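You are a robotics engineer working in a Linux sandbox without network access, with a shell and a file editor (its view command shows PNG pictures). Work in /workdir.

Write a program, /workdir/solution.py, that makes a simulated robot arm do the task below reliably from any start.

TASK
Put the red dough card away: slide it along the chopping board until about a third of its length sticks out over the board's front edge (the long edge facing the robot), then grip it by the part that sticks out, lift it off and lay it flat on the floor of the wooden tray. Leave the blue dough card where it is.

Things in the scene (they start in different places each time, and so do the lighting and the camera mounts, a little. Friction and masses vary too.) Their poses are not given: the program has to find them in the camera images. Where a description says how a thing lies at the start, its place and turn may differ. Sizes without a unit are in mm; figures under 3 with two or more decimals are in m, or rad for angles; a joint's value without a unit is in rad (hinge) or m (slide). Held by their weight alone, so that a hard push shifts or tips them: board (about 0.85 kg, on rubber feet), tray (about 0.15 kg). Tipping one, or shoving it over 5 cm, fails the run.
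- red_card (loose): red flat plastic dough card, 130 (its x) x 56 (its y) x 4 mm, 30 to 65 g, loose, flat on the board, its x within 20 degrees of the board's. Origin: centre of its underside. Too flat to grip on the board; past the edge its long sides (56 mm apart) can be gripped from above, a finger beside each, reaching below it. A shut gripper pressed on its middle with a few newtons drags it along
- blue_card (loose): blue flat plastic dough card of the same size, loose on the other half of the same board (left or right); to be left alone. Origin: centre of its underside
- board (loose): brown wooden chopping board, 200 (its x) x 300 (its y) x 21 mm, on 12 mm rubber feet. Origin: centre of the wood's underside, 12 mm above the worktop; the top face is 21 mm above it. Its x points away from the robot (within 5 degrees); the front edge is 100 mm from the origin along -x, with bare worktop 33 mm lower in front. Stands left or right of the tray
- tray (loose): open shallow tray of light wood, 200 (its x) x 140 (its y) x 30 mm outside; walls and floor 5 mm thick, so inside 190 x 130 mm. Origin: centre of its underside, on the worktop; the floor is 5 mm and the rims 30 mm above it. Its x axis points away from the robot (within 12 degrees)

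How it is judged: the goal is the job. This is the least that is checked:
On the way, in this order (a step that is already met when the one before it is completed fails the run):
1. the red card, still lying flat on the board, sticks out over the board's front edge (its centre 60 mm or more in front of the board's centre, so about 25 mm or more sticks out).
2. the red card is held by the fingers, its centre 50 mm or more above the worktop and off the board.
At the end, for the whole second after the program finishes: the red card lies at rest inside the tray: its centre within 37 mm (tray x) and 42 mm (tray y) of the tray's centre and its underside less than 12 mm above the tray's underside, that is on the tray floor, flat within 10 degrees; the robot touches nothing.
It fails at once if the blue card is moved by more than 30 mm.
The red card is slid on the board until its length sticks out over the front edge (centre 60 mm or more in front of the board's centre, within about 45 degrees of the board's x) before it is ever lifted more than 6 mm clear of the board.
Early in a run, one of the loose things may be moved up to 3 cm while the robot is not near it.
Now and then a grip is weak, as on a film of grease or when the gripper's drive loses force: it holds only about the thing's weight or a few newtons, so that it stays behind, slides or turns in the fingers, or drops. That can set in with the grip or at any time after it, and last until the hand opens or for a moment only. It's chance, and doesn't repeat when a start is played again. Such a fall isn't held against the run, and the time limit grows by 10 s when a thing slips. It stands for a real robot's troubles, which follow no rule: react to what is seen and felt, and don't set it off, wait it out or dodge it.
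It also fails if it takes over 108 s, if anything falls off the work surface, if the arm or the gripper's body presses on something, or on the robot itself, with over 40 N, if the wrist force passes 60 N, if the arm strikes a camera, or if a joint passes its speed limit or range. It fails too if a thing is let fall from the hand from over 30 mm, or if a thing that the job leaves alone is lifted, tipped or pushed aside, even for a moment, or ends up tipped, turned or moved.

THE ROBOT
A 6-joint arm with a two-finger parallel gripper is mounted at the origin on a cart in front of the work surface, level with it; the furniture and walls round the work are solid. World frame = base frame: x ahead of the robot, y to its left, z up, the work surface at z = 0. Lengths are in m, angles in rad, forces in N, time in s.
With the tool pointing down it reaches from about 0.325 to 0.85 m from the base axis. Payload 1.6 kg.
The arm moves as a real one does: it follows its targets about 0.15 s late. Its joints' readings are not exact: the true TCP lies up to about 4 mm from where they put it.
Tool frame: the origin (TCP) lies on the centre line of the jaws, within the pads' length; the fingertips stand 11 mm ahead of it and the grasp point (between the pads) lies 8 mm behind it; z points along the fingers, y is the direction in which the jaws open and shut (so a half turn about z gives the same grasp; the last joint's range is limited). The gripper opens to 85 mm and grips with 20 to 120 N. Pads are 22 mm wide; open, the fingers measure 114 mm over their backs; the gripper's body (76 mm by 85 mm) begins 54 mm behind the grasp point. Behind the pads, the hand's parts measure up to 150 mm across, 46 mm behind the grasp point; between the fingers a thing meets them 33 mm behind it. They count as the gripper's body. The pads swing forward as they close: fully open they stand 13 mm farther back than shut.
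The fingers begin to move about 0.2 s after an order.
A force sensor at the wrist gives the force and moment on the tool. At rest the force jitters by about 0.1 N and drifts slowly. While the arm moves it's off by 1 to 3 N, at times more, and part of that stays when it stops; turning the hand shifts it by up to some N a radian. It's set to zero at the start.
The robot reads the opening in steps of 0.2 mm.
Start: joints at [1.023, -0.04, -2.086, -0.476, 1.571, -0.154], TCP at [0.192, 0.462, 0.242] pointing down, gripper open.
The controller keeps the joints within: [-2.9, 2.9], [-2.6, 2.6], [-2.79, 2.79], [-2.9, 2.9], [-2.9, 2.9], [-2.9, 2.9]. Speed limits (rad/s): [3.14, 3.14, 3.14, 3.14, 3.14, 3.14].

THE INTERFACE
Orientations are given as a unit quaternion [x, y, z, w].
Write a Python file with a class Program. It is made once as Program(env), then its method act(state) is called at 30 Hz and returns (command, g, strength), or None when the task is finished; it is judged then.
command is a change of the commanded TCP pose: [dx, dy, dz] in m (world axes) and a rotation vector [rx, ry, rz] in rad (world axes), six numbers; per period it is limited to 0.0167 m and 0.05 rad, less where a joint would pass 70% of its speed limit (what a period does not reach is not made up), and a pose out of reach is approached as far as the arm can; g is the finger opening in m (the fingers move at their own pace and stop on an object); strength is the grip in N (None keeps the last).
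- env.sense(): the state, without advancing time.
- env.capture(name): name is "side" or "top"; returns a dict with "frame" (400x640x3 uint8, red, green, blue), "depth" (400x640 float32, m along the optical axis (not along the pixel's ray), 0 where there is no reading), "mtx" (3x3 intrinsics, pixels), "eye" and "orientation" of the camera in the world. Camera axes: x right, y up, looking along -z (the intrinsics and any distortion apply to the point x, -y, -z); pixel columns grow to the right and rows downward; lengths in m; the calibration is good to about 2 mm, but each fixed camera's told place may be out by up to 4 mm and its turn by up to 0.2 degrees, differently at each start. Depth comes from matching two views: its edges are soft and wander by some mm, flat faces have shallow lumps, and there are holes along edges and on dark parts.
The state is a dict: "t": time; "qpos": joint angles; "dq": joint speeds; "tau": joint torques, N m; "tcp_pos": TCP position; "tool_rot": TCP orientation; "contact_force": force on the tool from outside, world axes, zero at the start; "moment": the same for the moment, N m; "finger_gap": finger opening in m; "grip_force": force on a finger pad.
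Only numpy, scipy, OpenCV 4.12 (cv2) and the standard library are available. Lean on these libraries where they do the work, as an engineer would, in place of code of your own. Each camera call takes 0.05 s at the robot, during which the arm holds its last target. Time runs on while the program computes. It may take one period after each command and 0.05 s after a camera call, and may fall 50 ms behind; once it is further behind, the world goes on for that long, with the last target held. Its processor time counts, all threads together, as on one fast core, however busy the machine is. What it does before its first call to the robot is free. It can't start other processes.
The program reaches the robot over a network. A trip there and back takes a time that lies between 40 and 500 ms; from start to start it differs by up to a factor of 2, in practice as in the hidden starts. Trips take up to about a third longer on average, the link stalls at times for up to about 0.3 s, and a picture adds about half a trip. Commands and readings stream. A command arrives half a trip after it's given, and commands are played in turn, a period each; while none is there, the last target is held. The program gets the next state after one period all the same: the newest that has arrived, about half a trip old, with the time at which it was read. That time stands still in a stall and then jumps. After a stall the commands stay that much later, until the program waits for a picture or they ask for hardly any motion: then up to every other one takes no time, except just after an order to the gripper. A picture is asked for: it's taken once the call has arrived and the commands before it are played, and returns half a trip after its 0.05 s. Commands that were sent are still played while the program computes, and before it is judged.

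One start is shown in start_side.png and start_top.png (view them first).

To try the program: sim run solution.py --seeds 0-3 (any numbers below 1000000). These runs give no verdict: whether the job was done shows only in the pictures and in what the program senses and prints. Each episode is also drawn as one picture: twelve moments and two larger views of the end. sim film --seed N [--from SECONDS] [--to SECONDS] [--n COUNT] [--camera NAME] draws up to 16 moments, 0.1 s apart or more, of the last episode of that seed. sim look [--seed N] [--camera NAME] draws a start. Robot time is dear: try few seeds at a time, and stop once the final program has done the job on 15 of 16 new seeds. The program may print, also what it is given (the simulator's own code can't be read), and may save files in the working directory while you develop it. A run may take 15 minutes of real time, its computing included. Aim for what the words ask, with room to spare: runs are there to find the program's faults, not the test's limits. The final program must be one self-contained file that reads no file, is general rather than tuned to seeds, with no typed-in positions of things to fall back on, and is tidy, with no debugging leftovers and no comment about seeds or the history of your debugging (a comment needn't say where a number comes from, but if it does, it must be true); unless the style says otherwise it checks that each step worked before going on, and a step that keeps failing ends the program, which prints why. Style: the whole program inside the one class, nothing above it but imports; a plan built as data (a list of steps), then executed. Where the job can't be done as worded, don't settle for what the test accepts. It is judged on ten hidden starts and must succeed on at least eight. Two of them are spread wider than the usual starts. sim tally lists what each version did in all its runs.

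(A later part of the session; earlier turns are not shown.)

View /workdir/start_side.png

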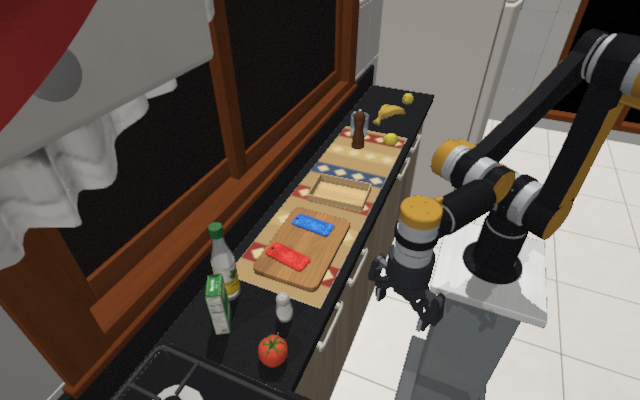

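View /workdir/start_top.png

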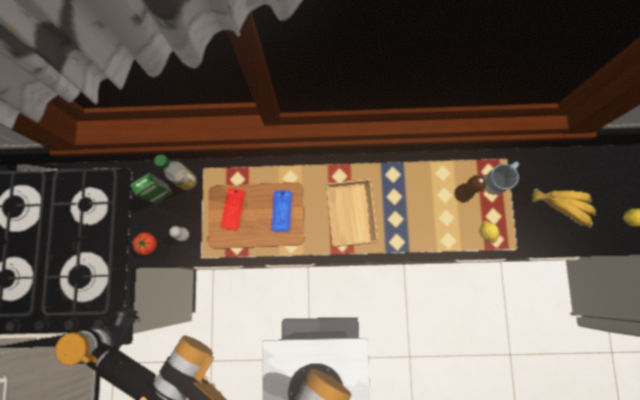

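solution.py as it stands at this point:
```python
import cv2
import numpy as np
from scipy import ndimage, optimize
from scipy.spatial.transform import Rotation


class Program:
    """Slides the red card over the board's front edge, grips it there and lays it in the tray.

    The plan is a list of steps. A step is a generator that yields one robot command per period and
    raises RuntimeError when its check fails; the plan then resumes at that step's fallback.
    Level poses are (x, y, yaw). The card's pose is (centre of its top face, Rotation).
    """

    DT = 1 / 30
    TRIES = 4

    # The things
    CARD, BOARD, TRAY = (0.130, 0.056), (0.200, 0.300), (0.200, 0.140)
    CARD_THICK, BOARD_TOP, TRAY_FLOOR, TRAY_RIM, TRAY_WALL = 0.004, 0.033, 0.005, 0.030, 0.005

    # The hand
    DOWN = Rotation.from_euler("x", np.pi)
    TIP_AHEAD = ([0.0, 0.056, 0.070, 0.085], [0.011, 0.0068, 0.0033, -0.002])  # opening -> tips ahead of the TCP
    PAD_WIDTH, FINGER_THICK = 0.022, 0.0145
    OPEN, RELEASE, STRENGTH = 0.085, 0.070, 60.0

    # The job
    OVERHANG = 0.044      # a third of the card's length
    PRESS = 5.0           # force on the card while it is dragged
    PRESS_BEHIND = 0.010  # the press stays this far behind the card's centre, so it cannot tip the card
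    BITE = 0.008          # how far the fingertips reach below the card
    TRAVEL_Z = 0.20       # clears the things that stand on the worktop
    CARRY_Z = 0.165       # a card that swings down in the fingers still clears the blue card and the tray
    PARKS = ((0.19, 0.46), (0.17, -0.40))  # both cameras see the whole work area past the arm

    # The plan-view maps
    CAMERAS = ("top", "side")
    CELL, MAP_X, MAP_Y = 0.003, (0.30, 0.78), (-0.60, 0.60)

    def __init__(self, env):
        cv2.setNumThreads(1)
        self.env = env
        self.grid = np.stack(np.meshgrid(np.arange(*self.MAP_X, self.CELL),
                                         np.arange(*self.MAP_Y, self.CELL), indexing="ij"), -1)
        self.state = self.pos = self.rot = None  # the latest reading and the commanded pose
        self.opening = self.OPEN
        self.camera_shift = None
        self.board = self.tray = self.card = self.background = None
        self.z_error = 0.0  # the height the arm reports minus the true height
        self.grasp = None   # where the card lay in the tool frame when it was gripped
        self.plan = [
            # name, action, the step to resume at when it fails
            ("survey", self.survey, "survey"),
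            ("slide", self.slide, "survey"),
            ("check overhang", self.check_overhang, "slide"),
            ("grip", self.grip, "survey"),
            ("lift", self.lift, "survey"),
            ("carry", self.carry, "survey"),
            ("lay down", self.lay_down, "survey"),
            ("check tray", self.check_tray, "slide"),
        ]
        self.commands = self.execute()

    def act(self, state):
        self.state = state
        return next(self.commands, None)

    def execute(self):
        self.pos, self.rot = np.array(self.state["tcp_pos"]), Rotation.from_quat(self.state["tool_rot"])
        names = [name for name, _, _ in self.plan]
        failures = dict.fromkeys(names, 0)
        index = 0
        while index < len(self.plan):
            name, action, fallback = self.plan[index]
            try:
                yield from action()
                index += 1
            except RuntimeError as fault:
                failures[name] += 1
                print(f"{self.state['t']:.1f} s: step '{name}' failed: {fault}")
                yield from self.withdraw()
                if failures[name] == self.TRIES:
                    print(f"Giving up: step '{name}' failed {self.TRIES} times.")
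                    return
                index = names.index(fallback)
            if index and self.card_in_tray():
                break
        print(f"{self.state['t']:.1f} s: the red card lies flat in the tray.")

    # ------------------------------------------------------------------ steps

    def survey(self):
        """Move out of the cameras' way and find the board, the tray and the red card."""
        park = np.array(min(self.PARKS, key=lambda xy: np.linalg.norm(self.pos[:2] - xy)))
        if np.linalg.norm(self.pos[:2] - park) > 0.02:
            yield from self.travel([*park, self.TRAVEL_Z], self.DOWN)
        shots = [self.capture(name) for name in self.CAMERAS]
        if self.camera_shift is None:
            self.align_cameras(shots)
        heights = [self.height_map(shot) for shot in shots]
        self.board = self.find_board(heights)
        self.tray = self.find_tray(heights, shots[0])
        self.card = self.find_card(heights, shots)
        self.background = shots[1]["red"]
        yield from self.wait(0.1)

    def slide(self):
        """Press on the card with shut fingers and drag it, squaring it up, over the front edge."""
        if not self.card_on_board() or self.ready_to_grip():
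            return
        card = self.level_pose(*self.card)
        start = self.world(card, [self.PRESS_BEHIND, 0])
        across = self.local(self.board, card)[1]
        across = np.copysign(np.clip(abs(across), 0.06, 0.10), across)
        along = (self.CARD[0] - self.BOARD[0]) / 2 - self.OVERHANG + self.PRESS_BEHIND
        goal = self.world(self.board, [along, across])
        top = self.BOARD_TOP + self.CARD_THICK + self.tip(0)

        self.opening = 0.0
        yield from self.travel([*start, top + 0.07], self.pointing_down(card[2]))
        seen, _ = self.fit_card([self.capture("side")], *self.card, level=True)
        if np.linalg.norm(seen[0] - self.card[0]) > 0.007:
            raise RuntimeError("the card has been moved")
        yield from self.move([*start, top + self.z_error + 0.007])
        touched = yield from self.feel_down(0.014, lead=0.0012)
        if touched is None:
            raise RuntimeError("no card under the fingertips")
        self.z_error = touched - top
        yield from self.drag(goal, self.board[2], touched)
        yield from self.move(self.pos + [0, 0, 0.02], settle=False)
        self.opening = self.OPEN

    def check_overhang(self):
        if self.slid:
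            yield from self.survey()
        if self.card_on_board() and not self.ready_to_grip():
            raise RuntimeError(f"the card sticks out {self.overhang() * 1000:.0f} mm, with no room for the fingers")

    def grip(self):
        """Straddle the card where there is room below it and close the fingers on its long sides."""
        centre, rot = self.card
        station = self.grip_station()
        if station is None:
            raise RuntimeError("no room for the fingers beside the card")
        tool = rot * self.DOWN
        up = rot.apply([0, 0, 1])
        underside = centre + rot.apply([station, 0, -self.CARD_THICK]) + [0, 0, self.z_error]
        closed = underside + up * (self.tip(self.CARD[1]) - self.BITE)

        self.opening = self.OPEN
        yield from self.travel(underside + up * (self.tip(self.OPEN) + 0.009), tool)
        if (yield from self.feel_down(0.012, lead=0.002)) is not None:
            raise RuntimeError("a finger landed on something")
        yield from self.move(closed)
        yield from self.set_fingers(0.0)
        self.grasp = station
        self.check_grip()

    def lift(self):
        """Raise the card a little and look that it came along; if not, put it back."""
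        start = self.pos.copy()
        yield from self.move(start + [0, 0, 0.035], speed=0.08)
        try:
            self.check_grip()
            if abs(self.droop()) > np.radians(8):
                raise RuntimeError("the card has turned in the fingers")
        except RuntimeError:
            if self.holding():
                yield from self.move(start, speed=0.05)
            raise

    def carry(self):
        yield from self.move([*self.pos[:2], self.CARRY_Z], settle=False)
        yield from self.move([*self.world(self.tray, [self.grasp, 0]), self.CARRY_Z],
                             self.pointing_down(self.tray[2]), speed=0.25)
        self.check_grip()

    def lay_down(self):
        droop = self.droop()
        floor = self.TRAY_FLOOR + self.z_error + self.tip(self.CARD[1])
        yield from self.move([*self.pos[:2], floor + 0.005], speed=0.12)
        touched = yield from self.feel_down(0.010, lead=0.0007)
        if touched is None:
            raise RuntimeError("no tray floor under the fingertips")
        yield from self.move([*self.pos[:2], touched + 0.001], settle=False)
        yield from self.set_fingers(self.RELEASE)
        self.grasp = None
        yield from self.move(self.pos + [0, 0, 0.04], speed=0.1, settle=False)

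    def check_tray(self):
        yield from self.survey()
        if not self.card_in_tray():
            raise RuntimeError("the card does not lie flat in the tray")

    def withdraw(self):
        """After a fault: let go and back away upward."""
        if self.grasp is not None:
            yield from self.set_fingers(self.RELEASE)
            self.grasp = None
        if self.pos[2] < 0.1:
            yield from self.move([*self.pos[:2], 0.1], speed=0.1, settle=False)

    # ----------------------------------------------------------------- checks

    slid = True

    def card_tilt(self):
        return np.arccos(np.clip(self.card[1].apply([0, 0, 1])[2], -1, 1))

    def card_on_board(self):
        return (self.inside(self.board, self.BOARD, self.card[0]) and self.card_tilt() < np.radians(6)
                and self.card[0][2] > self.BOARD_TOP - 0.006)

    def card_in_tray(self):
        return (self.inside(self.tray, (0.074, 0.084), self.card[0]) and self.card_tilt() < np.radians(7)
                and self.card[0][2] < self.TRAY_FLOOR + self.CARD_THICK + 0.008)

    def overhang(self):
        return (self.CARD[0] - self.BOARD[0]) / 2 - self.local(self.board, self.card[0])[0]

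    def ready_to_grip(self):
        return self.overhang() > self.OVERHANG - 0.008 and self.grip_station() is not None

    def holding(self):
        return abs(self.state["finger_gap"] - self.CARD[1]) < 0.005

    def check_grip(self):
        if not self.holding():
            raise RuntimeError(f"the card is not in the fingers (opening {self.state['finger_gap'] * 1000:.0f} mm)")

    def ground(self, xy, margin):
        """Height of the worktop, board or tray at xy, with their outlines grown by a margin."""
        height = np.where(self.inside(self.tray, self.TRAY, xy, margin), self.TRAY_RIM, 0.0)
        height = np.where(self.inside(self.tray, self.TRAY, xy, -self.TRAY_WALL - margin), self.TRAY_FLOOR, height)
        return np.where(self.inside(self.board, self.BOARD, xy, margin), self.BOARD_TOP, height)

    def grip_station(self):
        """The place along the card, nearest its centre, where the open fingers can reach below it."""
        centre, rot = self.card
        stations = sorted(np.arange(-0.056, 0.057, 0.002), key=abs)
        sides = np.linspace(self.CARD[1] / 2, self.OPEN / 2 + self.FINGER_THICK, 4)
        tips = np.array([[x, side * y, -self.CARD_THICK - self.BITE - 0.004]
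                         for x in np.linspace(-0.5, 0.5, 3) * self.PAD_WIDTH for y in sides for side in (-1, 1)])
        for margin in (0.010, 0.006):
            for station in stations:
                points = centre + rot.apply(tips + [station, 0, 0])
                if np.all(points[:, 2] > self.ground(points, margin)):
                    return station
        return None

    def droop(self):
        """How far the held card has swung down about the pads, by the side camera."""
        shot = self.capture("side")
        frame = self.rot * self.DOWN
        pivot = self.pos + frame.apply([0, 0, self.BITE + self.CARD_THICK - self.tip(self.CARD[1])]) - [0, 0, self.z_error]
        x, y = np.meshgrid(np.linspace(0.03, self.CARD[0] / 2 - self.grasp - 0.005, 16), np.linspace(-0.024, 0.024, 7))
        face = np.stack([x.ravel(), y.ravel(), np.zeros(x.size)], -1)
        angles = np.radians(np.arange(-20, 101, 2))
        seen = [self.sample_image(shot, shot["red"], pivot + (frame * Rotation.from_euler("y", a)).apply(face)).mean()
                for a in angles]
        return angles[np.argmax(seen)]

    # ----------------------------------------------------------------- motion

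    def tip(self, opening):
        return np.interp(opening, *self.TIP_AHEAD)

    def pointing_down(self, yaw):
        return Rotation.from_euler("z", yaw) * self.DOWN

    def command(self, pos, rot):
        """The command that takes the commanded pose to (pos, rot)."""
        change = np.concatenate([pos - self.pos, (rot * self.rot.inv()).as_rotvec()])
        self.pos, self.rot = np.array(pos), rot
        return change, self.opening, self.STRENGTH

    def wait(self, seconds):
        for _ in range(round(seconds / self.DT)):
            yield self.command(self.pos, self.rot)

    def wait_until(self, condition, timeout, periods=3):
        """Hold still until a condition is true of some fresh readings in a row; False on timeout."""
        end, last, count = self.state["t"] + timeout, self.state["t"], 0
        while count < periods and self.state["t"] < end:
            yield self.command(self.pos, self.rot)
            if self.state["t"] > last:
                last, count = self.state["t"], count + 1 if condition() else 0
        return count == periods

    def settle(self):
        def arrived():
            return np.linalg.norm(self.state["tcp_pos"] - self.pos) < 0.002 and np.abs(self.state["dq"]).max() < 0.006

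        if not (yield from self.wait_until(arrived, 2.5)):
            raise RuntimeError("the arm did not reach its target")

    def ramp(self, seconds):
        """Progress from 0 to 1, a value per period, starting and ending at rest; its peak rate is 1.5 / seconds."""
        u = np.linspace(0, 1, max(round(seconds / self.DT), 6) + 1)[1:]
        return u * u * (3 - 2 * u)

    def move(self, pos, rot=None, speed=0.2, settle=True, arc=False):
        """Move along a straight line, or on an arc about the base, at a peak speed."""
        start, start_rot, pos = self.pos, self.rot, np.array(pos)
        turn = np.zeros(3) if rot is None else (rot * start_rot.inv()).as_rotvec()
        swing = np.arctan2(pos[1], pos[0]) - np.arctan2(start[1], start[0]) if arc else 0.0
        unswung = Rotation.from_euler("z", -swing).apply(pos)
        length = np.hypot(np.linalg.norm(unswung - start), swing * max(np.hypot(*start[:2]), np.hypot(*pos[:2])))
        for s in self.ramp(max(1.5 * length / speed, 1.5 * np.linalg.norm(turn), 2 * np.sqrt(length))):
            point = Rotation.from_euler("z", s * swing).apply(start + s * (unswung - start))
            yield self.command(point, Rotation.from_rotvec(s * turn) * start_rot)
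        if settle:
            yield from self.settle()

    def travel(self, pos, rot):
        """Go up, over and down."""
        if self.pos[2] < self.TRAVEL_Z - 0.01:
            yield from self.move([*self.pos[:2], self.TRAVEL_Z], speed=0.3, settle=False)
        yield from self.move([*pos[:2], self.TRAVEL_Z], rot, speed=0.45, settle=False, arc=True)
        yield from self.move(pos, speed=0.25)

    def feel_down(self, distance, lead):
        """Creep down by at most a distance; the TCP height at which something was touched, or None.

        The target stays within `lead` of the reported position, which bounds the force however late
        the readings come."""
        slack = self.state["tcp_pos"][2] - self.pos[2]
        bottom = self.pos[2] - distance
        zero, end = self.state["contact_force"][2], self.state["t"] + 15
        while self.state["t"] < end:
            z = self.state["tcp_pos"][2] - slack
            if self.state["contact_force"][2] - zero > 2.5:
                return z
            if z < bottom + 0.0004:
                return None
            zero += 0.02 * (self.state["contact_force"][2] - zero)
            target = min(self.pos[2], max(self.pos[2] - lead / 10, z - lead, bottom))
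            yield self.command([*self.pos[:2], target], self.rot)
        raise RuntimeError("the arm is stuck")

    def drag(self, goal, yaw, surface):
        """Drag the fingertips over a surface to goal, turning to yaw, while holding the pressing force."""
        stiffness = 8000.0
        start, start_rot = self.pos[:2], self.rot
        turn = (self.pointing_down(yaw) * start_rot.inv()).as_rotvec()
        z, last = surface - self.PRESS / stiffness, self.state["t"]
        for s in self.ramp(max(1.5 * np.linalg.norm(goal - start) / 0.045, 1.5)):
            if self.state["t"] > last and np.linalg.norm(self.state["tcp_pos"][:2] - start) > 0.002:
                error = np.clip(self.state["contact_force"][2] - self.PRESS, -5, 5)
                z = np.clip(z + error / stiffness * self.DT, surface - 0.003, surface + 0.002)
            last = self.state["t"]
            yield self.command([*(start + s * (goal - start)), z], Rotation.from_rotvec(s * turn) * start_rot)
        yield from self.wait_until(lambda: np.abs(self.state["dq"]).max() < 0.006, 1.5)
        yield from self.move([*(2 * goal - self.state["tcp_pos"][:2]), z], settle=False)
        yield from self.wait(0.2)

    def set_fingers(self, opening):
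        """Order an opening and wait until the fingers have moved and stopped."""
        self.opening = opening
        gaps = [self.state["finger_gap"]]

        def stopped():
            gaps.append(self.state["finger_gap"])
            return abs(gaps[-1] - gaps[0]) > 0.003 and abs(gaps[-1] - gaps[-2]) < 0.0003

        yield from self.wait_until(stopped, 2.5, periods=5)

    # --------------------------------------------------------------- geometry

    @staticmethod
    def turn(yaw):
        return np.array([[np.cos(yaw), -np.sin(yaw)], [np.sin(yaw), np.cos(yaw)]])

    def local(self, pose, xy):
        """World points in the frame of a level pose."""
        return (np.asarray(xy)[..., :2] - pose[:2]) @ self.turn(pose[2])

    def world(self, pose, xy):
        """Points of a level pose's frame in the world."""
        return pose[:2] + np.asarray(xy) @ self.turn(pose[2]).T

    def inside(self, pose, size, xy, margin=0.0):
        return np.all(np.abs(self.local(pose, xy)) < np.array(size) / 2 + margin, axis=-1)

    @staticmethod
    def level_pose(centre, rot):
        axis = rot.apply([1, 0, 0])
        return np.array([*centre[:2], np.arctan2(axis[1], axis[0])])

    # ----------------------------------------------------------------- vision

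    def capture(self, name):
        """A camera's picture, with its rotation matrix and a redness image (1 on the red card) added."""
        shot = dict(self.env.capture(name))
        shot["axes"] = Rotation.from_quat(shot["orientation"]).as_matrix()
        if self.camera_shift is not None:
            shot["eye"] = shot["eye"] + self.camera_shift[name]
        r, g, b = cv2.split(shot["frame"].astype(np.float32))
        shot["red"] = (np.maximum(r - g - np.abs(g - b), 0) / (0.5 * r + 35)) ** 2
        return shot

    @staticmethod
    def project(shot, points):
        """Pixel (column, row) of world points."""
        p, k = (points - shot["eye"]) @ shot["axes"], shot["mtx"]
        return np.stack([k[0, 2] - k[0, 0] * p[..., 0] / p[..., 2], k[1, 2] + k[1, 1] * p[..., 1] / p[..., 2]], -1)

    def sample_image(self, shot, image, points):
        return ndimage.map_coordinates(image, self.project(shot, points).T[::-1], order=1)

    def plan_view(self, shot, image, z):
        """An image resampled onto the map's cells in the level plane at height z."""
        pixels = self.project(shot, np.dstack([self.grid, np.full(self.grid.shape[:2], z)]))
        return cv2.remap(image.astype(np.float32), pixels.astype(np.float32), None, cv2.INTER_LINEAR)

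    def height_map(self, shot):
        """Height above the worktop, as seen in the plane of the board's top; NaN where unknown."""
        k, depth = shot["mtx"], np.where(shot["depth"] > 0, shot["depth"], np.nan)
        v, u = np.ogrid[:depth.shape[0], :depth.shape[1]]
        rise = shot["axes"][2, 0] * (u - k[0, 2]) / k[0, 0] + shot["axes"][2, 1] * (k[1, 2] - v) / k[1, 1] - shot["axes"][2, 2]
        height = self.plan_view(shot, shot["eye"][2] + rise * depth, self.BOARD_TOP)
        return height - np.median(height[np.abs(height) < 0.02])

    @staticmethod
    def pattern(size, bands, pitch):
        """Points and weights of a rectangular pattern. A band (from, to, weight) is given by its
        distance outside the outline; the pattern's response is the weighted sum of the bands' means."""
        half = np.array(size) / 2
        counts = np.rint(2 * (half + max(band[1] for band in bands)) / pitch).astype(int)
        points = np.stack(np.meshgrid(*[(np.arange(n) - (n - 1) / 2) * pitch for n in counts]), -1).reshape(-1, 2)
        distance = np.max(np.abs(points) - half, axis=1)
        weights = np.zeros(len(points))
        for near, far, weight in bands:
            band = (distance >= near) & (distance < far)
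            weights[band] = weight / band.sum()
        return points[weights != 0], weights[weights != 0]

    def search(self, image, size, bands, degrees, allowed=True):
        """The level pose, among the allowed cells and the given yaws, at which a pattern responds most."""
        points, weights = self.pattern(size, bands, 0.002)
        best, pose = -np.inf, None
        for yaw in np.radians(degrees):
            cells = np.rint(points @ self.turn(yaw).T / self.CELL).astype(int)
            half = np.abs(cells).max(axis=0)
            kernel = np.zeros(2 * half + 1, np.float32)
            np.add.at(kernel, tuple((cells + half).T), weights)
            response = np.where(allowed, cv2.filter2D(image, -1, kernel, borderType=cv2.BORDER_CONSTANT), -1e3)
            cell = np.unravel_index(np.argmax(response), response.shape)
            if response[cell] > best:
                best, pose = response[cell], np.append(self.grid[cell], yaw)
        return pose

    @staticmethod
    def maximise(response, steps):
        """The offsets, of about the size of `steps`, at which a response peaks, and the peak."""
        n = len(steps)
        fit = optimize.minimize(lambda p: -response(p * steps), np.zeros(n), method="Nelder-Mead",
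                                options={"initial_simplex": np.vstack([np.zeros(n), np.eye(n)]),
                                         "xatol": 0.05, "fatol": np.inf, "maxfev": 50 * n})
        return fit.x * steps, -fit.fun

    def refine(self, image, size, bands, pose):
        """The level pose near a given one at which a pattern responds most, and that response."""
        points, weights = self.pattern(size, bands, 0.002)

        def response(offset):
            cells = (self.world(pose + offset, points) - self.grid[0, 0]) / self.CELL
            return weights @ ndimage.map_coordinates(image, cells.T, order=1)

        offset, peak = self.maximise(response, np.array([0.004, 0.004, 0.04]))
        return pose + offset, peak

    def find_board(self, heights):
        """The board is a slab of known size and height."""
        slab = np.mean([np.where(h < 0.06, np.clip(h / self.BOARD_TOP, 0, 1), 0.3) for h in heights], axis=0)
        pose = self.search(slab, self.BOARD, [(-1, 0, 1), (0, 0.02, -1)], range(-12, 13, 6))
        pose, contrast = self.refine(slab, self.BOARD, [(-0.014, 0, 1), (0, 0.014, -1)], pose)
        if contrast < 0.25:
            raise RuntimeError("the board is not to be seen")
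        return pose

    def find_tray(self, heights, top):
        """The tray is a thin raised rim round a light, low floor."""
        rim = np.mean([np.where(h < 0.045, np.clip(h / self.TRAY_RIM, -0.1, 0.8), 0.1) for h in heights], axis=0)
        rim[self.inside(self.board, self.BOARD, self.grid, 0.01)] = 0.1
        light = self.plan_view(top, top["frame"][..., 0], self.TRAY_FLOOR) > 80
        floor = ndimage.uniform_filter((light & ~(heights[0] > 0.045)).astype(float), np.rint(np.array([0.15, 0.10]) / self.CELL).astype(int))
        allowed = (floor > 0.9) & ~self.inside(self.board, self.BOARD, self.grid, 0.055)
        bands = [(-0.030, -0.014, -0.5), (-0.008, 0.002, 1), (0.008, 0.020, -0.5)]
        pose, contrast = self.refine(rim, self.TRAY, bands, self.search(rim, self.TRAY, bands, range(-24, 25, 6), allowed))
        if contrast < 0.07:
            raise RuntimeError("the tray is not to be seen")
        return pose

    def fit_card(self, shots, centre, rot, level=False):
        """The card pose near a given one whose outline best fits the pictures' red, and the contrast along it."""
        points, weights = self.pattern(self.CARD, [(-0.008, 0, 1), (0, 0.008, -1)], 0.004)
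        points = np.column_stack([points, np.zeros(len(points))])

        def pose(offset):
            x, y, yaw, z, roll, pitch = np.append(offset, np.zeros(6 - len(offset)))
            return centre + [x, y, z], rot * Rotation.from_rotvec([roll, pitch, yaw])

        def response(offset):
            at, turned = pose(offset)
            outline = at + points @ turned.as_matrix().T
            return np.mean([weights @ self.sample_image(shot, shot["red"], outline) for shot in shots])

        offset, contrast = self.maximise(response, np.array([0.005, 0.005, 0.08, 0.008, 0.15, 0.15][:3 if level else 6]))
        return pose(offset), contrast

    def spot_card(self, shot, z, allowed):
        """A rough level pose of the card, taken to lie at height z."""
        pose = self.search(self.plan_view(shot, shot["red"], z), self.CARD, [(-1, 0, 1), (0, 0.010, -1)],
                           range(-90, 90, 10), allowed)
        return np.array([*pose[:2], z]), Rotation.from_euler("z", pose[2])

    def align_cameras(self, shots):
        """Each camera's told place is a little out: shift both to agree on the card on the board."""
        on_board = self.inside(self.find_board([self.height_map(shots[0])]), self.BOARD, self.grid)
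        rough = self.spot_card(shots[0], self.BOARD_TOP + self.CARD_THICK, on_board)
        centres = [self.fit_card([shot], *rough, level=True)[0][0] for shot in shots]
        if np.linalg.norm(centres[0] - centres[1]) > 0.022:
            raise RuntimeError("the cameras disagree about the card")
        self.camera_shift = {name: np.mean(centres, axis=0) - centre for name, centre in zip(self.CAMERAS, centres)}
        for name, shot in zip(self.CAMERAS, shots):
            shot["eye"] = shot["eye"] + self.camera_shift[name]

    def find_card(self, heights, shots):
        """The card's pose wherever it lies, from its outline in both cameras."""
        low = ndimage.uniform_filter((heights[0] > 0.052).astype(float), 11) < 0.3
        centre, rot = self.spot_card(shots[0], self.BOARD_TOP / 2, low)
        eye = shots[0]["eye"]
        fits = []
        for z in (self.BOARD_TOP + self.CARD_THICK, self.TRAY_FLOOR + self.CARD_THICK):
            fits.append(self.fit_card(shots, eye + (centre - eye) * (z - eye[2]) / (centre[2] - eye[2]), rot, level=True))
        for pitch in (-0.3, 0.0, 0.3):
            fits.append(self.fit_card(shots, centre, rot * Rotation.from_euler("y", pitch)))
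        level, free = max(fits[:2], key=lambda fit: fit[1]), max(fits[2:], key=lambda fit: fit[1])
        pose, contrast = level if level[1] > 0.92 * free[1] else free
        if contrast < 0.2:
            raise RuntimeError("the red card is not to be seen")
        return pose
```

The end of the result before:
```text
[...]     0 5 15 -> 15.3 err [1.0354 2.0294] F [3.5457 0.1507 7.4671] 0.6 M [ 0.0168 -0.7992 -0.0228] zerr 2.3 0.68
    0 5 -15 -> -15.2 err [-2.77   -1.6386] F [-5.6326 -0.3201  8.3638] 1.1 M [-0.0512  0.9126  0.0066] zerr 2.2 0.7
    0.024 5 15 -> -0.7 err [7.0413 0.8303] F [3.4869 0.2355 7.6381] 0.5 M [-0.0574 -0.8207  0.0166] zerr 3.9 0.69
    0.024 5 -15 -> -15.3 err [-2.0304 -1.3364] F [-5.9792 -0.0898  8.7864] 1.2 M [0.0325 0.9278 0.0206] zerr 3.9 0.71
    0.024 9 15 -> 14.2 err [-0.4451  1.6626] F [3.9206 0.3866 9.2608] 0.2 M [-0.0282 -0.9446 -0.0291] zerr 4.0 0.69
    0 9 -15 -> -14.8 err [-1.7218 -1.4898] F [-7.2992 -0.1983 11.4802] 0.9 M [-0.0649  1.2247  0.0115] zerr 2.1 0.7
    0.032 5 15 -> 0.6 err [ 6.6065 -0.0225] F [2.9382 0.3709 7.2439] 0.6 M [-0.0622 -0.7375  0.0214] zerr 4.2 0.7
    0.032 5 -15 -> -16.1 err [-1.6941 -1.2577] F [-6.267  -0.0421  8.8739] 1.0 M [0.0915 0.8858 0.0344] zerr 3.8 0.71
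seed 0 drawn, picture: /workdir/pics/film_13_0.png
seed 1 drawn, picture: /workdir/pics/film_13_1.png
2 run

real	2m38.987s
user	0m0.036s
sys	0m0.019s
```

```bash
cd /workdir; sed -i 's/PRESS = 5.0 /PRESS = 7.0 /' solution.py; cat > exp2.py <<'E'

Dev=Program
class Program(Dev):
    def execute(s):
        s.pos, s.rot = np.array(s.state["tcp_pos"]), Rotation.from_quat(s.state["tool_rot"])
        try:
            yield from s.wait(3)
            yield from s.survey()
            yield from s.slide()
            yield from s.survey()
            yield from s.grip()
            s.cur='lift'
            while s.state['t']<96:
                p=s.pos.copy();k=len(s.log)
                yield from s.move(p+[0,0,.045],speed=.1)
                a=Base.droop(s);g=s.state['finger_gap']
                yield from s.move(s.pos+[0,.03,.01],speed=.1,settle=False)
                yield from s.move(s.pos-[0,.03,.01],speed=.1)
                b=Base.droop(s)
                L=np.array(s.log[k:])
                print(round(s.state['t'],1),np.degrees([a,b]),'gap',L[:,7].min().round(4),L[:,7].max().round(4),'gf',L[:,8].min().round(1))
                if not s.holding(): break
                yield from s.move(p,speed=.08)
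                yield from s.set_fingers(.07)
                yield from s.set_fingers(0)
        except RuntimeError as e: print(e)
        yield from s.move(s.pos+[0,0,.05])
E
cat solution.py devtail.py exp2.py > dev.py; time sim run dev.py --seeds 6-9
```

```text
seed 6: ran (61.27 s, 0.87 s of it while the program computed)
  peaks (forces smoothed over 0.04 s; joint_speed as a share of its limit): {'wrist_N': 18.19, 'joint_speed': 0.36}
  printed:
    tag 16249582
         board [ 0.5102  0.1006 -0.0201] tray [ 0.5649 -0.2266 -0.0585] card [0.5365 0.1793 0.037 ] [  0.    0.  -15.6] inB [0.0248 0.0793] inT [-0.052   0.4036]
         board [ 0.5096  0.1011 -0.0166] tray [ 0.5874 -0.2278 -0.063 ] card [0.4302 0.1812 0.037 ] [ 0.   0.  -0.9] inB [-0.0808  0.0788] inT [-0.1826  0.3983]
    30.4 [0. 0.] gap 0.0539 0.0539 gf 62.1
    37.7 [0. 0.] gap 0.0539 0.0539 gf 61.8
    44.5 [2. 0.] gap 0.0539 0.0539 gf 61.9
    51.2 [2. 0.] gap 0.0539 0.0539 gf 61.8
    58.0 [34. 34.] gap 0.0 0.056 gf 0.0
seed 7: ran (82.01 s, 1.12 s of it while the program computed)
  peaks (forces smoothed over 0.04 s; joint_speed as a share of its limit): {'wrist_N': 13.33, 'joint_speed': 0.3}
  printed:
    tag 16249163
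         board [ 0.5809 -0.0974 -0.0498] tray [0.5644 0.1701 0.1064] card [ 0.5881 -0.1784  0.037 ] [ 0.   0.  -9.7] inB [ 0.0112 -0.0806] inT [-0.0135 -0.349 ]
         board [ 0.581  -0.0976 -0.0423] tray [0.5513 0.1638 0.1143] card [ 0.4977 -0.1738  0.037 ] [ 0.  0. -2.] inB [-0.08   -0.0797] inT [-0.0917 -0.3293]
    31.6 [0. 0.] gap 0.0539 0.0539 gf 62.1
    38.3 [2. 0.] gap 0.0539 0.0539 gf 61.8
    45.3 [2. 0.] gap 0.0539 0.0539 gf 61.7
    52.0 [2. 0.] gap 0.0539 0.0539 gf 61.7
    58.7 [2. 0.] gap 0.0539 0.0539 gf 61.7
    65.4 [0. 0.] gap 0.0539 0.0539 gf 61.6
    72.1 [6. 6.] gap 0.0539 0.0556 gf 10.4
    78.8 [34. 34.] gap 0.0 0.056 gf 0.0
seed 8: ran (85.89 s, 1.19 s of it while the program computed)
  peaks (forces smoothed over 0.04 s; joint_speed as a share of its limit): {'wrist_N': 15.92, 'joint_speed': 0.34}
  printed:
    tag 16249166
         board [0.5634 0.1698 0.0334] tray [ 0.5598 -0.3209 -0.0349] card [0.5771 0.0888 0.037 ] [ 0.   0.  -6.4] inB [ 0.011  -0.0814] inT [0.003 0.41 ]
         board [0.5627 0.1692 0.0379] tray [ 0.5786 -0.3175 -0.046 ] card [0.4868 0.0872 0.037 ] [ 0.   0.  -4.1] inB [-0.079  -0.0791] inT [-0.1103  0.4001]
    30.3 [2. 0.] gap 0.0539 0.0541 gf 61.4
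    36.8 [2. 2.] gap 0.0541 0.0541 gf 61.0
    43.4 [2. 2.] gap 0.0541 0.0541 gf 61.0
    49.8 [2. 2.] gap 0.0542 0.0542 gf 60.8
    56.3 [2. 2.] gap 0.0542 0.0542 gf 61.4
    63.0 [4. 4.] gap 0.0542 0.0542 gf 61.4
    69.4 [4. 4.] gap 0.0542 0.0542 gf 61.3
    75.9 [4. 4.] gap 0.0542 0.0544 gf 61.3
    82.8 [26. 26.] gap 0.0 0.056 gf 0.0
seed 9: ran (44.26 s, 1.47 s of it while the program computed)
  peaks (forces smoothed over 0.04 s; joint_speed as a share of its limit): {'wrist_N': 31.87, 'joint_speed': 0.44}
  printed:
    tag 16249164
         board [ 0.5289 -0.2925  0.0499] tray [0.5751 0.149  0.1914] card [ 0.5469 -0.2098  0.037 ] [  0.    0.  -11.5] inB [0.0221 0.0817] inT [-0.096  -0.3469]
         board [ 0.5289 -0.2913  0.0403] tray [0.5932 0.1583 0.1929] card [ 0.4457 -0.2145  0.037 ] [0.  0.  3.7] inB [-0.0801  0.0801] inT [-0.2163 -0.3375]
    30.9 [2. 0.] gap 0.0544 0.0546 gf 60.3
    37.8 [10. 10.] gap 0.0533 0.0546 gf 60.2
    the arm did not reach its target
seed 6 drawn, picture: /workdir/pics/film_17_6.png
seed 7 drawn, picture: /workdir/pics/film_17_7.png
seed 8 drawn, picture: /workdir/pics/film_17_8.png
seed 9 drawn, picture: /workdir/pics/film_17_9.png
4 run

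real	4m28.098s
user	0m0.086s
sys	0m0.108s
```

```bash
cd /workdir; cat > plot.py <<'E'
import pickle,numpy as np,sys
np.set_printoptions(precision=2,suppress=True,linewidth=200,threshold=100000)
L,S=pickle.load(open(f'data/r{sys.argv[1]}.pkl','rb'));L[:,[1,2,3,7,9,10,11]]*=1e3
print(L[(L[:,0]>float(sys.argv[2]))&(L[:,0]<float(sys.argv[3]))][::int(sys.argv[4]),:12])
E
python3 plot.py 16249582 53 56.5 3; python3 plot.py 16249163 67 77 5; python3 plot.py 16249166 78 81 3;python3 plot.py 16249164 32 41 6; sim film --seed 6 --from 53.5 --to 56 --n 12 --camera side;sim film --seed 9 --from 33 --to 41 --n 12 --camera side
```

```text
[[ 53.04 388.5  182.52  34.77  -0.59  -0.92   2.28  53.86  63.2  388.19 181.86  33.98]
 [ 53.16 388.5  182.53  34.72  -1.    -0.82   2.66  53.86  63.23 388.19 181.86  33.98]
 [ 53.26 388.49 182.53  34.68  -0.83  -0.83   3.1   53.86  63.26 388.19 181.86  33.98]
 [ 53.35 388.49 182.53  34.66  -0.76  -0.79   3.27  53.86  63.27 388.19 181.86  33.98]
 [ 53.46 388.49 182.53  34.63  -1.04  -0.7    3.63  53.86  63.31 388.19 181.86  33.98]
 [ 53.55 388.49 182.54  34.62  -1.42  -0.82   3.95  53.86  63.33 388.19 181.86  33.98]
 [ 53.64 388.49 182.55  34.6   -1.58  -0.88   4.1   53.86  63.34 388.19 181.86  33.98]
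 [ 53.75 388.43 182.43  34.42   0.48  -0.68   0.35  66.85   0.   388.19 181.86  33.98]
 [ 53.86 388.43 182.4   34.39   0.34  -0.49   0.16  69.91   0.   388.19 181.86  33.98]
 [ 53.96 388.43 182.39  34.38   0.35  -0.63   0.13  69.91   0.   388.19 181.86  33.98]
 [ 54.05 388.43 182.38  34.38   0.39  -0.32   0.24  69.91   0.   388.19 181.86  33.98]
 [ 54.15 388.43 182.38  34.39   0.35  -0.51   0.16  69.91   0.   388.19 181.86  33.98]
 [ 54.26 388.43 182.39  34.39   0.41  -0.49   0.09  69.91   0.   388.19 181.86  33.98]
 [ 54.35 388.44 182.39  34.39   0.29  -0.46   0.13  69.91   0.   388.19 181.86  33.98]
 [ 54.46 388.44 182.39  34.39   0.38  -0.54   0.25  61.88   0.   388.19 181.86  33.98]
 [ 54.54 388.45 182.45  34.42  -2.3   -1.17   5.3   53.86  61.79 388.19 181.86  33.98]
 [ 54.66 388.43 182.48  34.4    0.13  -0.39   0.3   53.86  63.61 388.19 181.86  33.98]
 [ 54.75 388.34 182.5   34.32   0.36  -0.68  -0.08  55.39  19.92 388.19 181.86  35.24]
 [ 54.85 388.34 182.5   34.33   0.51  -0.7   -0.09  55.96   2.01 388.19 181.86  41.01]
 [ 54.96 388.34 182.5   34.32   0.24  -0.63   0.06  55.96   1.88 388.19 181.86  49.82]
 [ 55.05 388.06 182.44  34.09   0.56  -0.45  -0.21  55.96   1.79 388.19 181.86  59.84]
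 [ 55.16 387.74 182.08  36.56   0.35  -0.69  -0.73  55.96   1.68 388.19 181.86  69.26]
 [ 55.24 387.81 181.63  41.76   0.72  -0.66  -0.51  55.96   1.48 388.19 181.86  76.25]
 [ 55.36 387.33 181.24  51.45   0.04  -0.67   0.02  47.94   0.   388.19 181.86  78.98]
 [ 55.46 387.44 181.27  60.97   0.46  -0.32  -0.33  32.28   0.   388.19 181.86  78.98]
 [ 55.55 387.53 181.35  68.9    0.12  -0.3    0.07  17.57   0.   388.19 181.86  78.98]
 [ 55.66 387.49 181.98  75.4    0.43  -0.85   0.45   0.95   0.   388.19 181.86  78.98]
 [ 55.75 387.79 181.86  77.79   0.52  -0.54   0.23   0.     0.   388.19 181.86  78.98]
 [ 55.86 388.01 181.82  78.66   0.27  -0.61   0.2    0.     0.   388.19 181.86  78.98]
 [ 55.95 388.18 181.86  78.97   0.24  -0.55   0.01   0.     0.   388.19 181.86  78.98]
 [ 56.45 388.49 182.16  79.45   0.28  -0.58   0.23   0.     0.   388.19 182.29  79.13]]
[[  67.03  456.   -171.94   35.51   -0.09   -0.68   -0.63   53.86   63.    455.75 -172.38   34.14]
 [  67.2   456.14 -172.23   35.     -1.99   -0.23    1.95   53.86   63.21  455.75 -172.38   34.14]
 [  67.37  456.14 -172.24   34.91   -2.16   -0.      2.65   53.86   63.25  455.75 -172.38   34.14]
 [  67.54  456.13 -172.23   34.86   -1.97   -0.09    3.07   53.86   63.29  455.75 -172.38   34.14]
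 [  67.7   456.12 -172.24   34.84   -1.84   -0.31    3.17   53.86   63.31  455.75 -172.38   34.14]
 [  67.88  455.95 -172.12   34.55   -0.26   -0.9    -0.2    69.91    0.    455.75 -172.38   34.14]
 [  68.04  455.95 -172.11   34.53   -0.2    -0.84   -0.15   69.91    0.    455.75 -172.38   34.14]
 [  68.2   455.95 -172.11   34.53   -0.21   -0.65   -0.26   69.91    0.    455.75 -172.38   34.14]
 [  68.35  455.94 -172.12   34.53   -0.2    -0.77    0.01   69.91    0.    455.75 -172.38   34.14]
 [  68.53  455.97 -172.04   34.53   -0.12   -0.59   -0.24   64.18    0.    455.75 -172.38   34.14]
 [  68.68  456.01 -172.11   34.6    -2.79   -0.02    5.97   53.86   61.64  455.75 -172.38   34.14]
 [  68.86  455.92 -172.08   34.49   -0.12   -0.73   -0.55   54.63   33.85  455.75 -172.38   36.87]
 [  69.04  455.93 -172.09   34.51    0.17   -0.8    -0.16   55.58   10.72  455.75 -172.38   49.98]
 [  69.2   455.33 -171.9    34.97   -0.15   -1.01   -1.01   55.58   10.52  455.75 -172.38   66.46]
 [  69.37  455.03 -171.62   45.02   -0.06   -0.83   -0.85   53.86   62.96  455.75 -172.38   77.88]
 [  69.53  454.76 -171.32   60.37    0.64   -0.47   -0.61   53.86   62.94  455.75 -172.38   79.14]
 [  69.7   455.18 -171.35   73.74    0.1    -0.46    0.29   53.86   62.94  455.75 -172.38   79.14]
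 [  69.88  456.05 -170.48   78.61    0.11   -0.41   -0.84   53.86   62.94  455.75 -172.38   79.14]
 [  70.03  456.07 -170.87   79.2    -0.04   -0.48   -0.89   53.86   62.94  455.75 -172.38   79.14]
 [  70.61  456.02 -171.92   79.62    0.     -0.46   -0.85   53.86   62.95  455.75 -170.72   79.69]
 [  70.77  456.01 -171.96   79.63    0.1    -0.41   -0.85   53.86   62.95  455.75 -157.38   84.14]
 [  70.94  456.14 -171.99   80.62   -0.16   -0.21   -0.76   53.86   62.95  455.75 -144.04   88.58]
 [  71.11  456.35 -162.11   84.16    0.23   -1.25   -0.63   53.86   62.97  455.75 -145.92   87.96]
 [  71.27  456.63 -147.54   88.16    0.21   -0.37   -0.61   53.86   62.97  455.75 -160.57   83.07]
 [  71.43  456.71 -143.35   89.25    0.48    0.15    0.18   53.86   63.    455.75 -171.94   79.28]
 [  71.61  455.69 -154.87   84.8     0.15   -0.54   -0.44   53.86   63.    455.75 -172.38   79.14]
 [  71.78  455.02 -169.6    80.74   -0.19   -0.97   -0.45   53.86   63.04  455.75 -172.38   79.14]
 [  71.93  455.37 -172.45   79.71   -0.08   -0.6    -0.71   53.86   63.03  455.75 -172.38   79.14]
 [  72.08  455.7  -172.4    79.65   -0.21   -0.37   -0.63   53.86   63.03  455.75 -172.38   79.14]
 [  72.65  455.92 -172.25   79.64   -0.14   -0.6    -0.66   53.86   63.03  455.75 -172.38   76.05]
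 [  72.83  455.96 -172.18   79.63   -0.11   -0.61   -0.64   53.86   63.03  455.75 -172.38   65.84]
 [  72.99  456.64 -172.26   77.89    0.07   -0.39   -0.15   53.86   63.03  455.75 -172.38   52.61]
 [  73.17  457.19 -171.91   69.55   -0.4    -0.26   -0.61   53.86   63.04  455.75 -172.38   40.67]
 [  73.33  456.77 -171.53   59.89   -0.39   -0.19   -0.38   53.86   63.04  455.75 -172.38   34.35]
 [  73.51  456.43 -171.3    46.53   -0.41   -0.43   -0.21   53.86   63.04  455.75 -172.38   34.14]
 [  73.67  456.42 -171.62   37.78   -1.96   -0.11    1.5    53.86   63.21  455.75 -172.38   34.14]
 [  73.83  456.59 -171.77   35.56   -6.38    2.26    9.52   53.86   63.83  455.75 -172.38   34.14]
 [  74.01  456.79 -171.86   35.54   -6.29    1.54    9.9    53.86   63.83  455.75 -172.38   34.14]
 [  74.17  456.8  -171.87   35.54   -6.49    1.68   10.19   53.86   63.84  455.75 -172.38   34.14]
 [  74.34  456.79 -171.86   35.54   -6.62    1.88   10.19   53.86   63.84  455.75 -172.38   34.14]
 [  74.5   456.77 -171.77   35.38    0.16   -0.5    -0.02   56.34    0.2   455.75 -172.38   34.14]
 [  74.67  456.41 -171.89   34.87   -0.07   -0.57    0.11   69.91    0.    455.75 -172.38   34.14]
 [  74.83  456.23 -171.98   34.74    0.02   -0.73    0.1    69.91    0.    455.75 -172.38   34.14]
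 [  74.99  456.11 -172.     34.65   -0.05   -0.59   -0.2    69.91    0.    455.75 -172.38   34.14]
 [  75.17  456.04 -172.     34.6     0.15   -0.51    0.08   69.91    0.    455.75 -172.38   34.14]
 [  75.32  456.03 -172.02   34.6     0.17   -0.62    0.09   60.55    0.    455.75 -172.38   34.14]
 [  75.51  456.07 -172.     34.65   -2.06    0.13    5.45   53.86   61.79  455.75 -172.38   34.14]
 [  75.67  455.97 -171.87   34.5    -0.04   -0.59    0.2    55.96    3.57  455.75 -172.38   38.82]
 [  75.83  455.96 -171.86   34.49   -0.08   -0.75    0.01   55.96    2.33  455.75 -172.38   53.27]
 [  75.98  455.15 -171.77   35.38   -0.14   -0.3    -0.96   55.96    2.19  455.75 -172.38   69.42]
 [  76.17  454.75 -171.87   47.95   -0.18   -0.36    0.1    54.24    0.    455.75 -172.38   78.81]
 [  76.33  454.69 -171.83   63.57   -0.58   -0.96    0.42   28.27    0.    455.75 -172.38   79.14]
 [  76.49  455.21 -171.85   75.2     0.21   -0.85    0.36    2.86    0.    455.75 -172.38   79.14]
 [  76.66  455.76 -171.23   78.76   -0.15   -0.8    -0.07    0.      0.    455.75 -172.38   79.14]
 [  76.81  455.77 -171.56   79.23   -0.08   -0.61   -0.08    0.      0.    455.75 -172.38   79.14]]
[[ 78.03 437.23  91.78  34.7   -0.92   3.12   2.72  54.24  62.75 436.88  90.75  34.02]
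 [ 78.12 437.26  91.65  34.68  -0.78   3.25   2.99  54.24  62.75 436.88  90.75  34.02]
 [ 78.22 437.28  91.46  34.67  -0.83   3.25   2.88  54.24  62.75 436.88  90.75  34.02]
 [ 78.33 437.24  90.74  34.49  -0.42   0.89  -0.07  66.09   0.   436.88  90.75  34.02]
 [ 78.42 437.25  90.59  34.44  -0.2    1.    -0.14  69.91   0.   436.88  90.75  34.02]
 [ 78.52 437.25  90.54  34.43  -0.31   1.1   -0.04  69.91   0.   436.88  90.75  34.02]
 [ 78.62 437.26  90.53  34.43  -0.3    0.98  -0.02  69.91   0.   436.88  90.75  34.02]
 [ 78.72 437.26  90.53  34.43  -0.27   1.01  -0.14  69.91   0.   436.88  90.75  34.02]
 [ 78.83 437.26  90.53  34.43  -0.39   1.08  -0.23  69.91   0.   436.88  90.75  34.02]
 [ 78.92 437.26  90.53  34.43  -0.26   1.04  -0.04  69.91   0.   436.88  90.75  34.02]
 [ 79.02 437.25  90.53  34.43  -0.32   0.77  -0.12  64.18   0.   436.88  90.75  34.02]
 [ 79.12 437.25  90.65  34.46  -1.21   1.41   3.42  54.44  61.4  436.88  90.75  34.02]
 [ 79.22 437.26  90.64  34.45  -1.29   1.02   3.35  54.44  61.38 436.88  90.75  34.02]
 [ 79.31 437.26  89.41  34.32  -0.74   1.2    1.21  53.48  62.15 436.88  90.75  34.02]
 [ 79.42 437.28  88.91  34.28  -0.53   1.23   0.08  55.96   2.01 436.88  90.75  34.02]
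 [ 79.53 437.28  88.9   34.29  -0.4    1.18  -0.26  55.96   1.32 436.88  90.75  34.02]
 [ 79.62 437.27  88.91  34.28  -0.35   1.26  -0.21  55.96   1.28 436.88  90.75  35.28]
 [ 79.72 437.28  88.91  34.28  -0.43   1.07  -0.11  55.96   1.28 436.88  90.75  41.05]
 [ 79.83 437.28  88.91  34.29  -0.24   1.13  -0.12  55.96   1.28 436.88  90.75  49.86]
 [ 79.92 436.78  88.95  34.05  -0.43   1.29  -0.89  55.96   1.2  436.88  90.75  59.88]
 [ 80.02 436.57  89.03  37.34   0.03   1.22  -0.64  55.96   1.15 436.88  90.75  69.3 ]
 [ 80.12 436.29  89.34  44.99  -0.39   1.51  -0.36  55.96   0.62 436.88  90.75  76.29]
 [ 80.22 435.91  89.61  53.88  -0.61   1.16   0.15  45.08   0.   436.88  90.75  79.02]
 [ 80.33 436.04  89.67  63.35   0.05   1.    -0.14  29.22   0.   436.88  90.75  79.02]
 [ 80.42 436.14  89.82  71.39  -0.22   1.13   0.3   13.18   0.   436.88  90.75  79.02]
 [ 80.52 436.35  90.53  76.19  -0.12   1.16   0.25   0.38   0.   436.88  90.75  79.02]
 [ 80.62 436.43  91.78  78.3   -0.44   1.31  -0.04   0.     0.   436.88  90.75  79.02]
 [ 80.72 436.59  91.79  78.86  -0.11   1.01  -0.28   0.     0.   436.88  90.75  79.02]
 [ 80.82 436.74  91.79  79.09  -0.16   1.09  -0.15   0.     0.   436.88  90.75  79.02]
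 [ 80.92 436.89  91.65  79.27  -0.2    1.12  -0.19   0.     0.   436.88  90.75  79.02]]
[[  32.03  402.96 -216.48   59.99   -0.33   -0.34   -0.87   54.44   61.12  401.76 -217.31   35.8 ]
 [  32.23  402.83 -216.37   45.49   -0.64   -0.37   -0.86   54.44   61.13  401.76 -217.31   34.01]
 [  32.41  402.4  -216.4    36.49   -0.66   -0.53   -0.69   54.44   61.09  401.76 -217.31   34.01]
 [  32.62  402.56 -216.7    35.02   -2.18    0.57    3.2    54.44   61.4   401.76 -217.31   34.01]
 [  32.83  402.55 -216.69   34.87   -1.66    0.49    3.63   54.44   61.41  401.76 -217.31   34.01]
 [  33.03  402.54 -216.67   34.78   -1.41    0.33    4.05   54.44   61.44  401.76 -217.31   34.01]
 [  33.23  402.5  -216.71   34.74   -0.91    0.09    3.99   54.44   61.56  401.76 -217.31   34.01]
 [  33.42  402.08 -216.8    34.47   -0.78   -0.75   -0.63   60.36    0.    401.76 -217.31   34.01]
 [  33.62  401.79 -216.74   34.19   -0.48   -0.62   -0.17   69.91    0.    401.76 -217.31   34.01]
 [  33.83  401.75 -216.73   34.15   -0.39   -0.61   -0.21   69.91    0.    401.76 -217.31   34.01]
 [  34.03  401.72 -216.72   34.13   -0.52   -0.56   -0.2    69.91    0.    401.76 -217.31   34.01]
 [  34.21  401.7  -216.74   34.13   -0.3    -0.38    0.75   58.26    4.05  401.76 -217.31   34.01]
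 [  34.41  401.61 -216.93   34.18   -1.4     0.45    4.11   54.63   60.16  401.76 -217.31   34.01]
 [  34.63  401.62 -216.92   34.18   -1.56    0.48    4.18   54.63   60.16  401.76 -217.31   43.73]
 [  34.83  401.43 -216.74   34.7     0.83   -1.37    1.6    54.63   60.61  401.76 -217.31   63.17]
 [  35.02  399.89 -217.36   46.     -0.3    -0.92   -1.32   54.44   61.11  401.76 -217.31   77.75]
 [  35.21  399.74 -217.35   62.97   -1.37   -0.38   -0.31   54.44   61.11  401.76 -217.31   79.01]
 [  35.43  400.82 -216.94   76.95   -0.6    -0.4    -0.53   54.44   61.11  401.76 -217.31   79.01]
 [  35.62  401.32 -216.95   78.79   -0.59   -0.44   -0.66   53.29   62.79  401.76 -217.31   79.01]
 [  36.19  401.98 -216.89   79.47   -0.6    -0.29   -0.77   53.29   62.8   401.76 -213.77   80.2 ]
 [  36.39  402.06 -216.85   79.59   -0.43   -0.34   -0.83   53.29   62.8   401.76 -196.06   86.1 ]
 [  36.45  402.16 -216.84   80.16   -0.86   -0.78   -1.09   53.29   62.8   401.76 -187.75   88.87]
 [  36.79  403.23 -198.38   85.73   -0.23   -0.62   -0.82   53.29   62.83  401.76 -202.31   84.01]
 [  36.99  402.1  -190.26   88.62   -0.76   -0.6    -0.25   53.29   62.86  401.76 -216.87   79.16]
 [  37.18  401.8  -190.73   87.2    -0.52    0.23   -0.73   53.29   62.89  401.76 -217.31   79.01]
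 [  37.39  401.5  -209.24   81.94   -0.23   -0.41   -0.53   53.29   62.89  401.76 -217.31   79.01]
 [  37.6   401.31 -217.08   79.6    -0.49   -0.59   -1.02   53.29   62.9   401.76 -217.31   79.01]
 [  37.79  401.72 -217.2    79.52   -0.28   -0.27   -0.81   53.29   62.9   401.76 -217.31   79.01]
 [  38.36  401.91 -217.13   79.52   -0.47   -0.48   -0.69   53.29   62.9   401.76 -217.31   72.48]
 [  38.58  402.32 -217.24   78.68   -0.37   -0.61   -0.61   53.29   62.9   401.76 -217.31   57.86]
 [  38.76  403.37 -216.91   71.21   -0.3    -0.74   -0.34   53.29   62.9   401.76 -217.31   42.62]
 [  38.97  402.96 -216.45   55.43   -0.72   -0.85   -0.26   53.29   62.9   401.76 -217.31   34.22]
 [  39.17  402.87 -216.59   41.63   -4.43    0.71    7.94   53.29   64.    401.76 -217.31   34.01]
 [  39.38  403.62 -217.29   37.1   -15.64    6.68   28.16   53.29   66.02  401.76 -217.31   34.01]
 [  39.56  403.73 -217.32   36.63  -14.19    6.     26.06   53.29   68.07  401.76 -217.31   34.01]
 [  39.77  403.73 -217.32   36.6   -14.4     6.01   26.17   53.29   68.09  401.76 -217.31   34.01]
 [  39.97  403.74 -217.32   36.6   -14.5     5.95   26.36   53.29   68.09  401.76 -217.31   34.01]
 [  40.17  403.74 -217.32   36.6   -14.38    5.93   26.35   53.29   68.09  401.76 -217.31   34.01]
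 [  40.37  403.74 -217.32   36.6   -14.45    5.83   26.35   53.29   68.09  401.76 -217.31   34.01]
 [  40.58  403.74 -217.32   36.6   -14.42    5.8    26.32   53.29   68.09  401.76 -217.31   34.01]
 [  40.77  403.73 -217.32   36.59  -14.43    5.89   26.21   53.29   68.09  401.76 -217.31   34.01]
 [  40.97  403.74 -217.32   36.6   -14.39    5.84   26.24   53.29   68.09  401.76 -217.31   34.01]]
picture: /workdir/pics/part_0_6.png
picture: /workdir/pics/part_1_9.png
```

View /workdir/pics/part_0_6.png

View /workdir/pics/part_1_9.png

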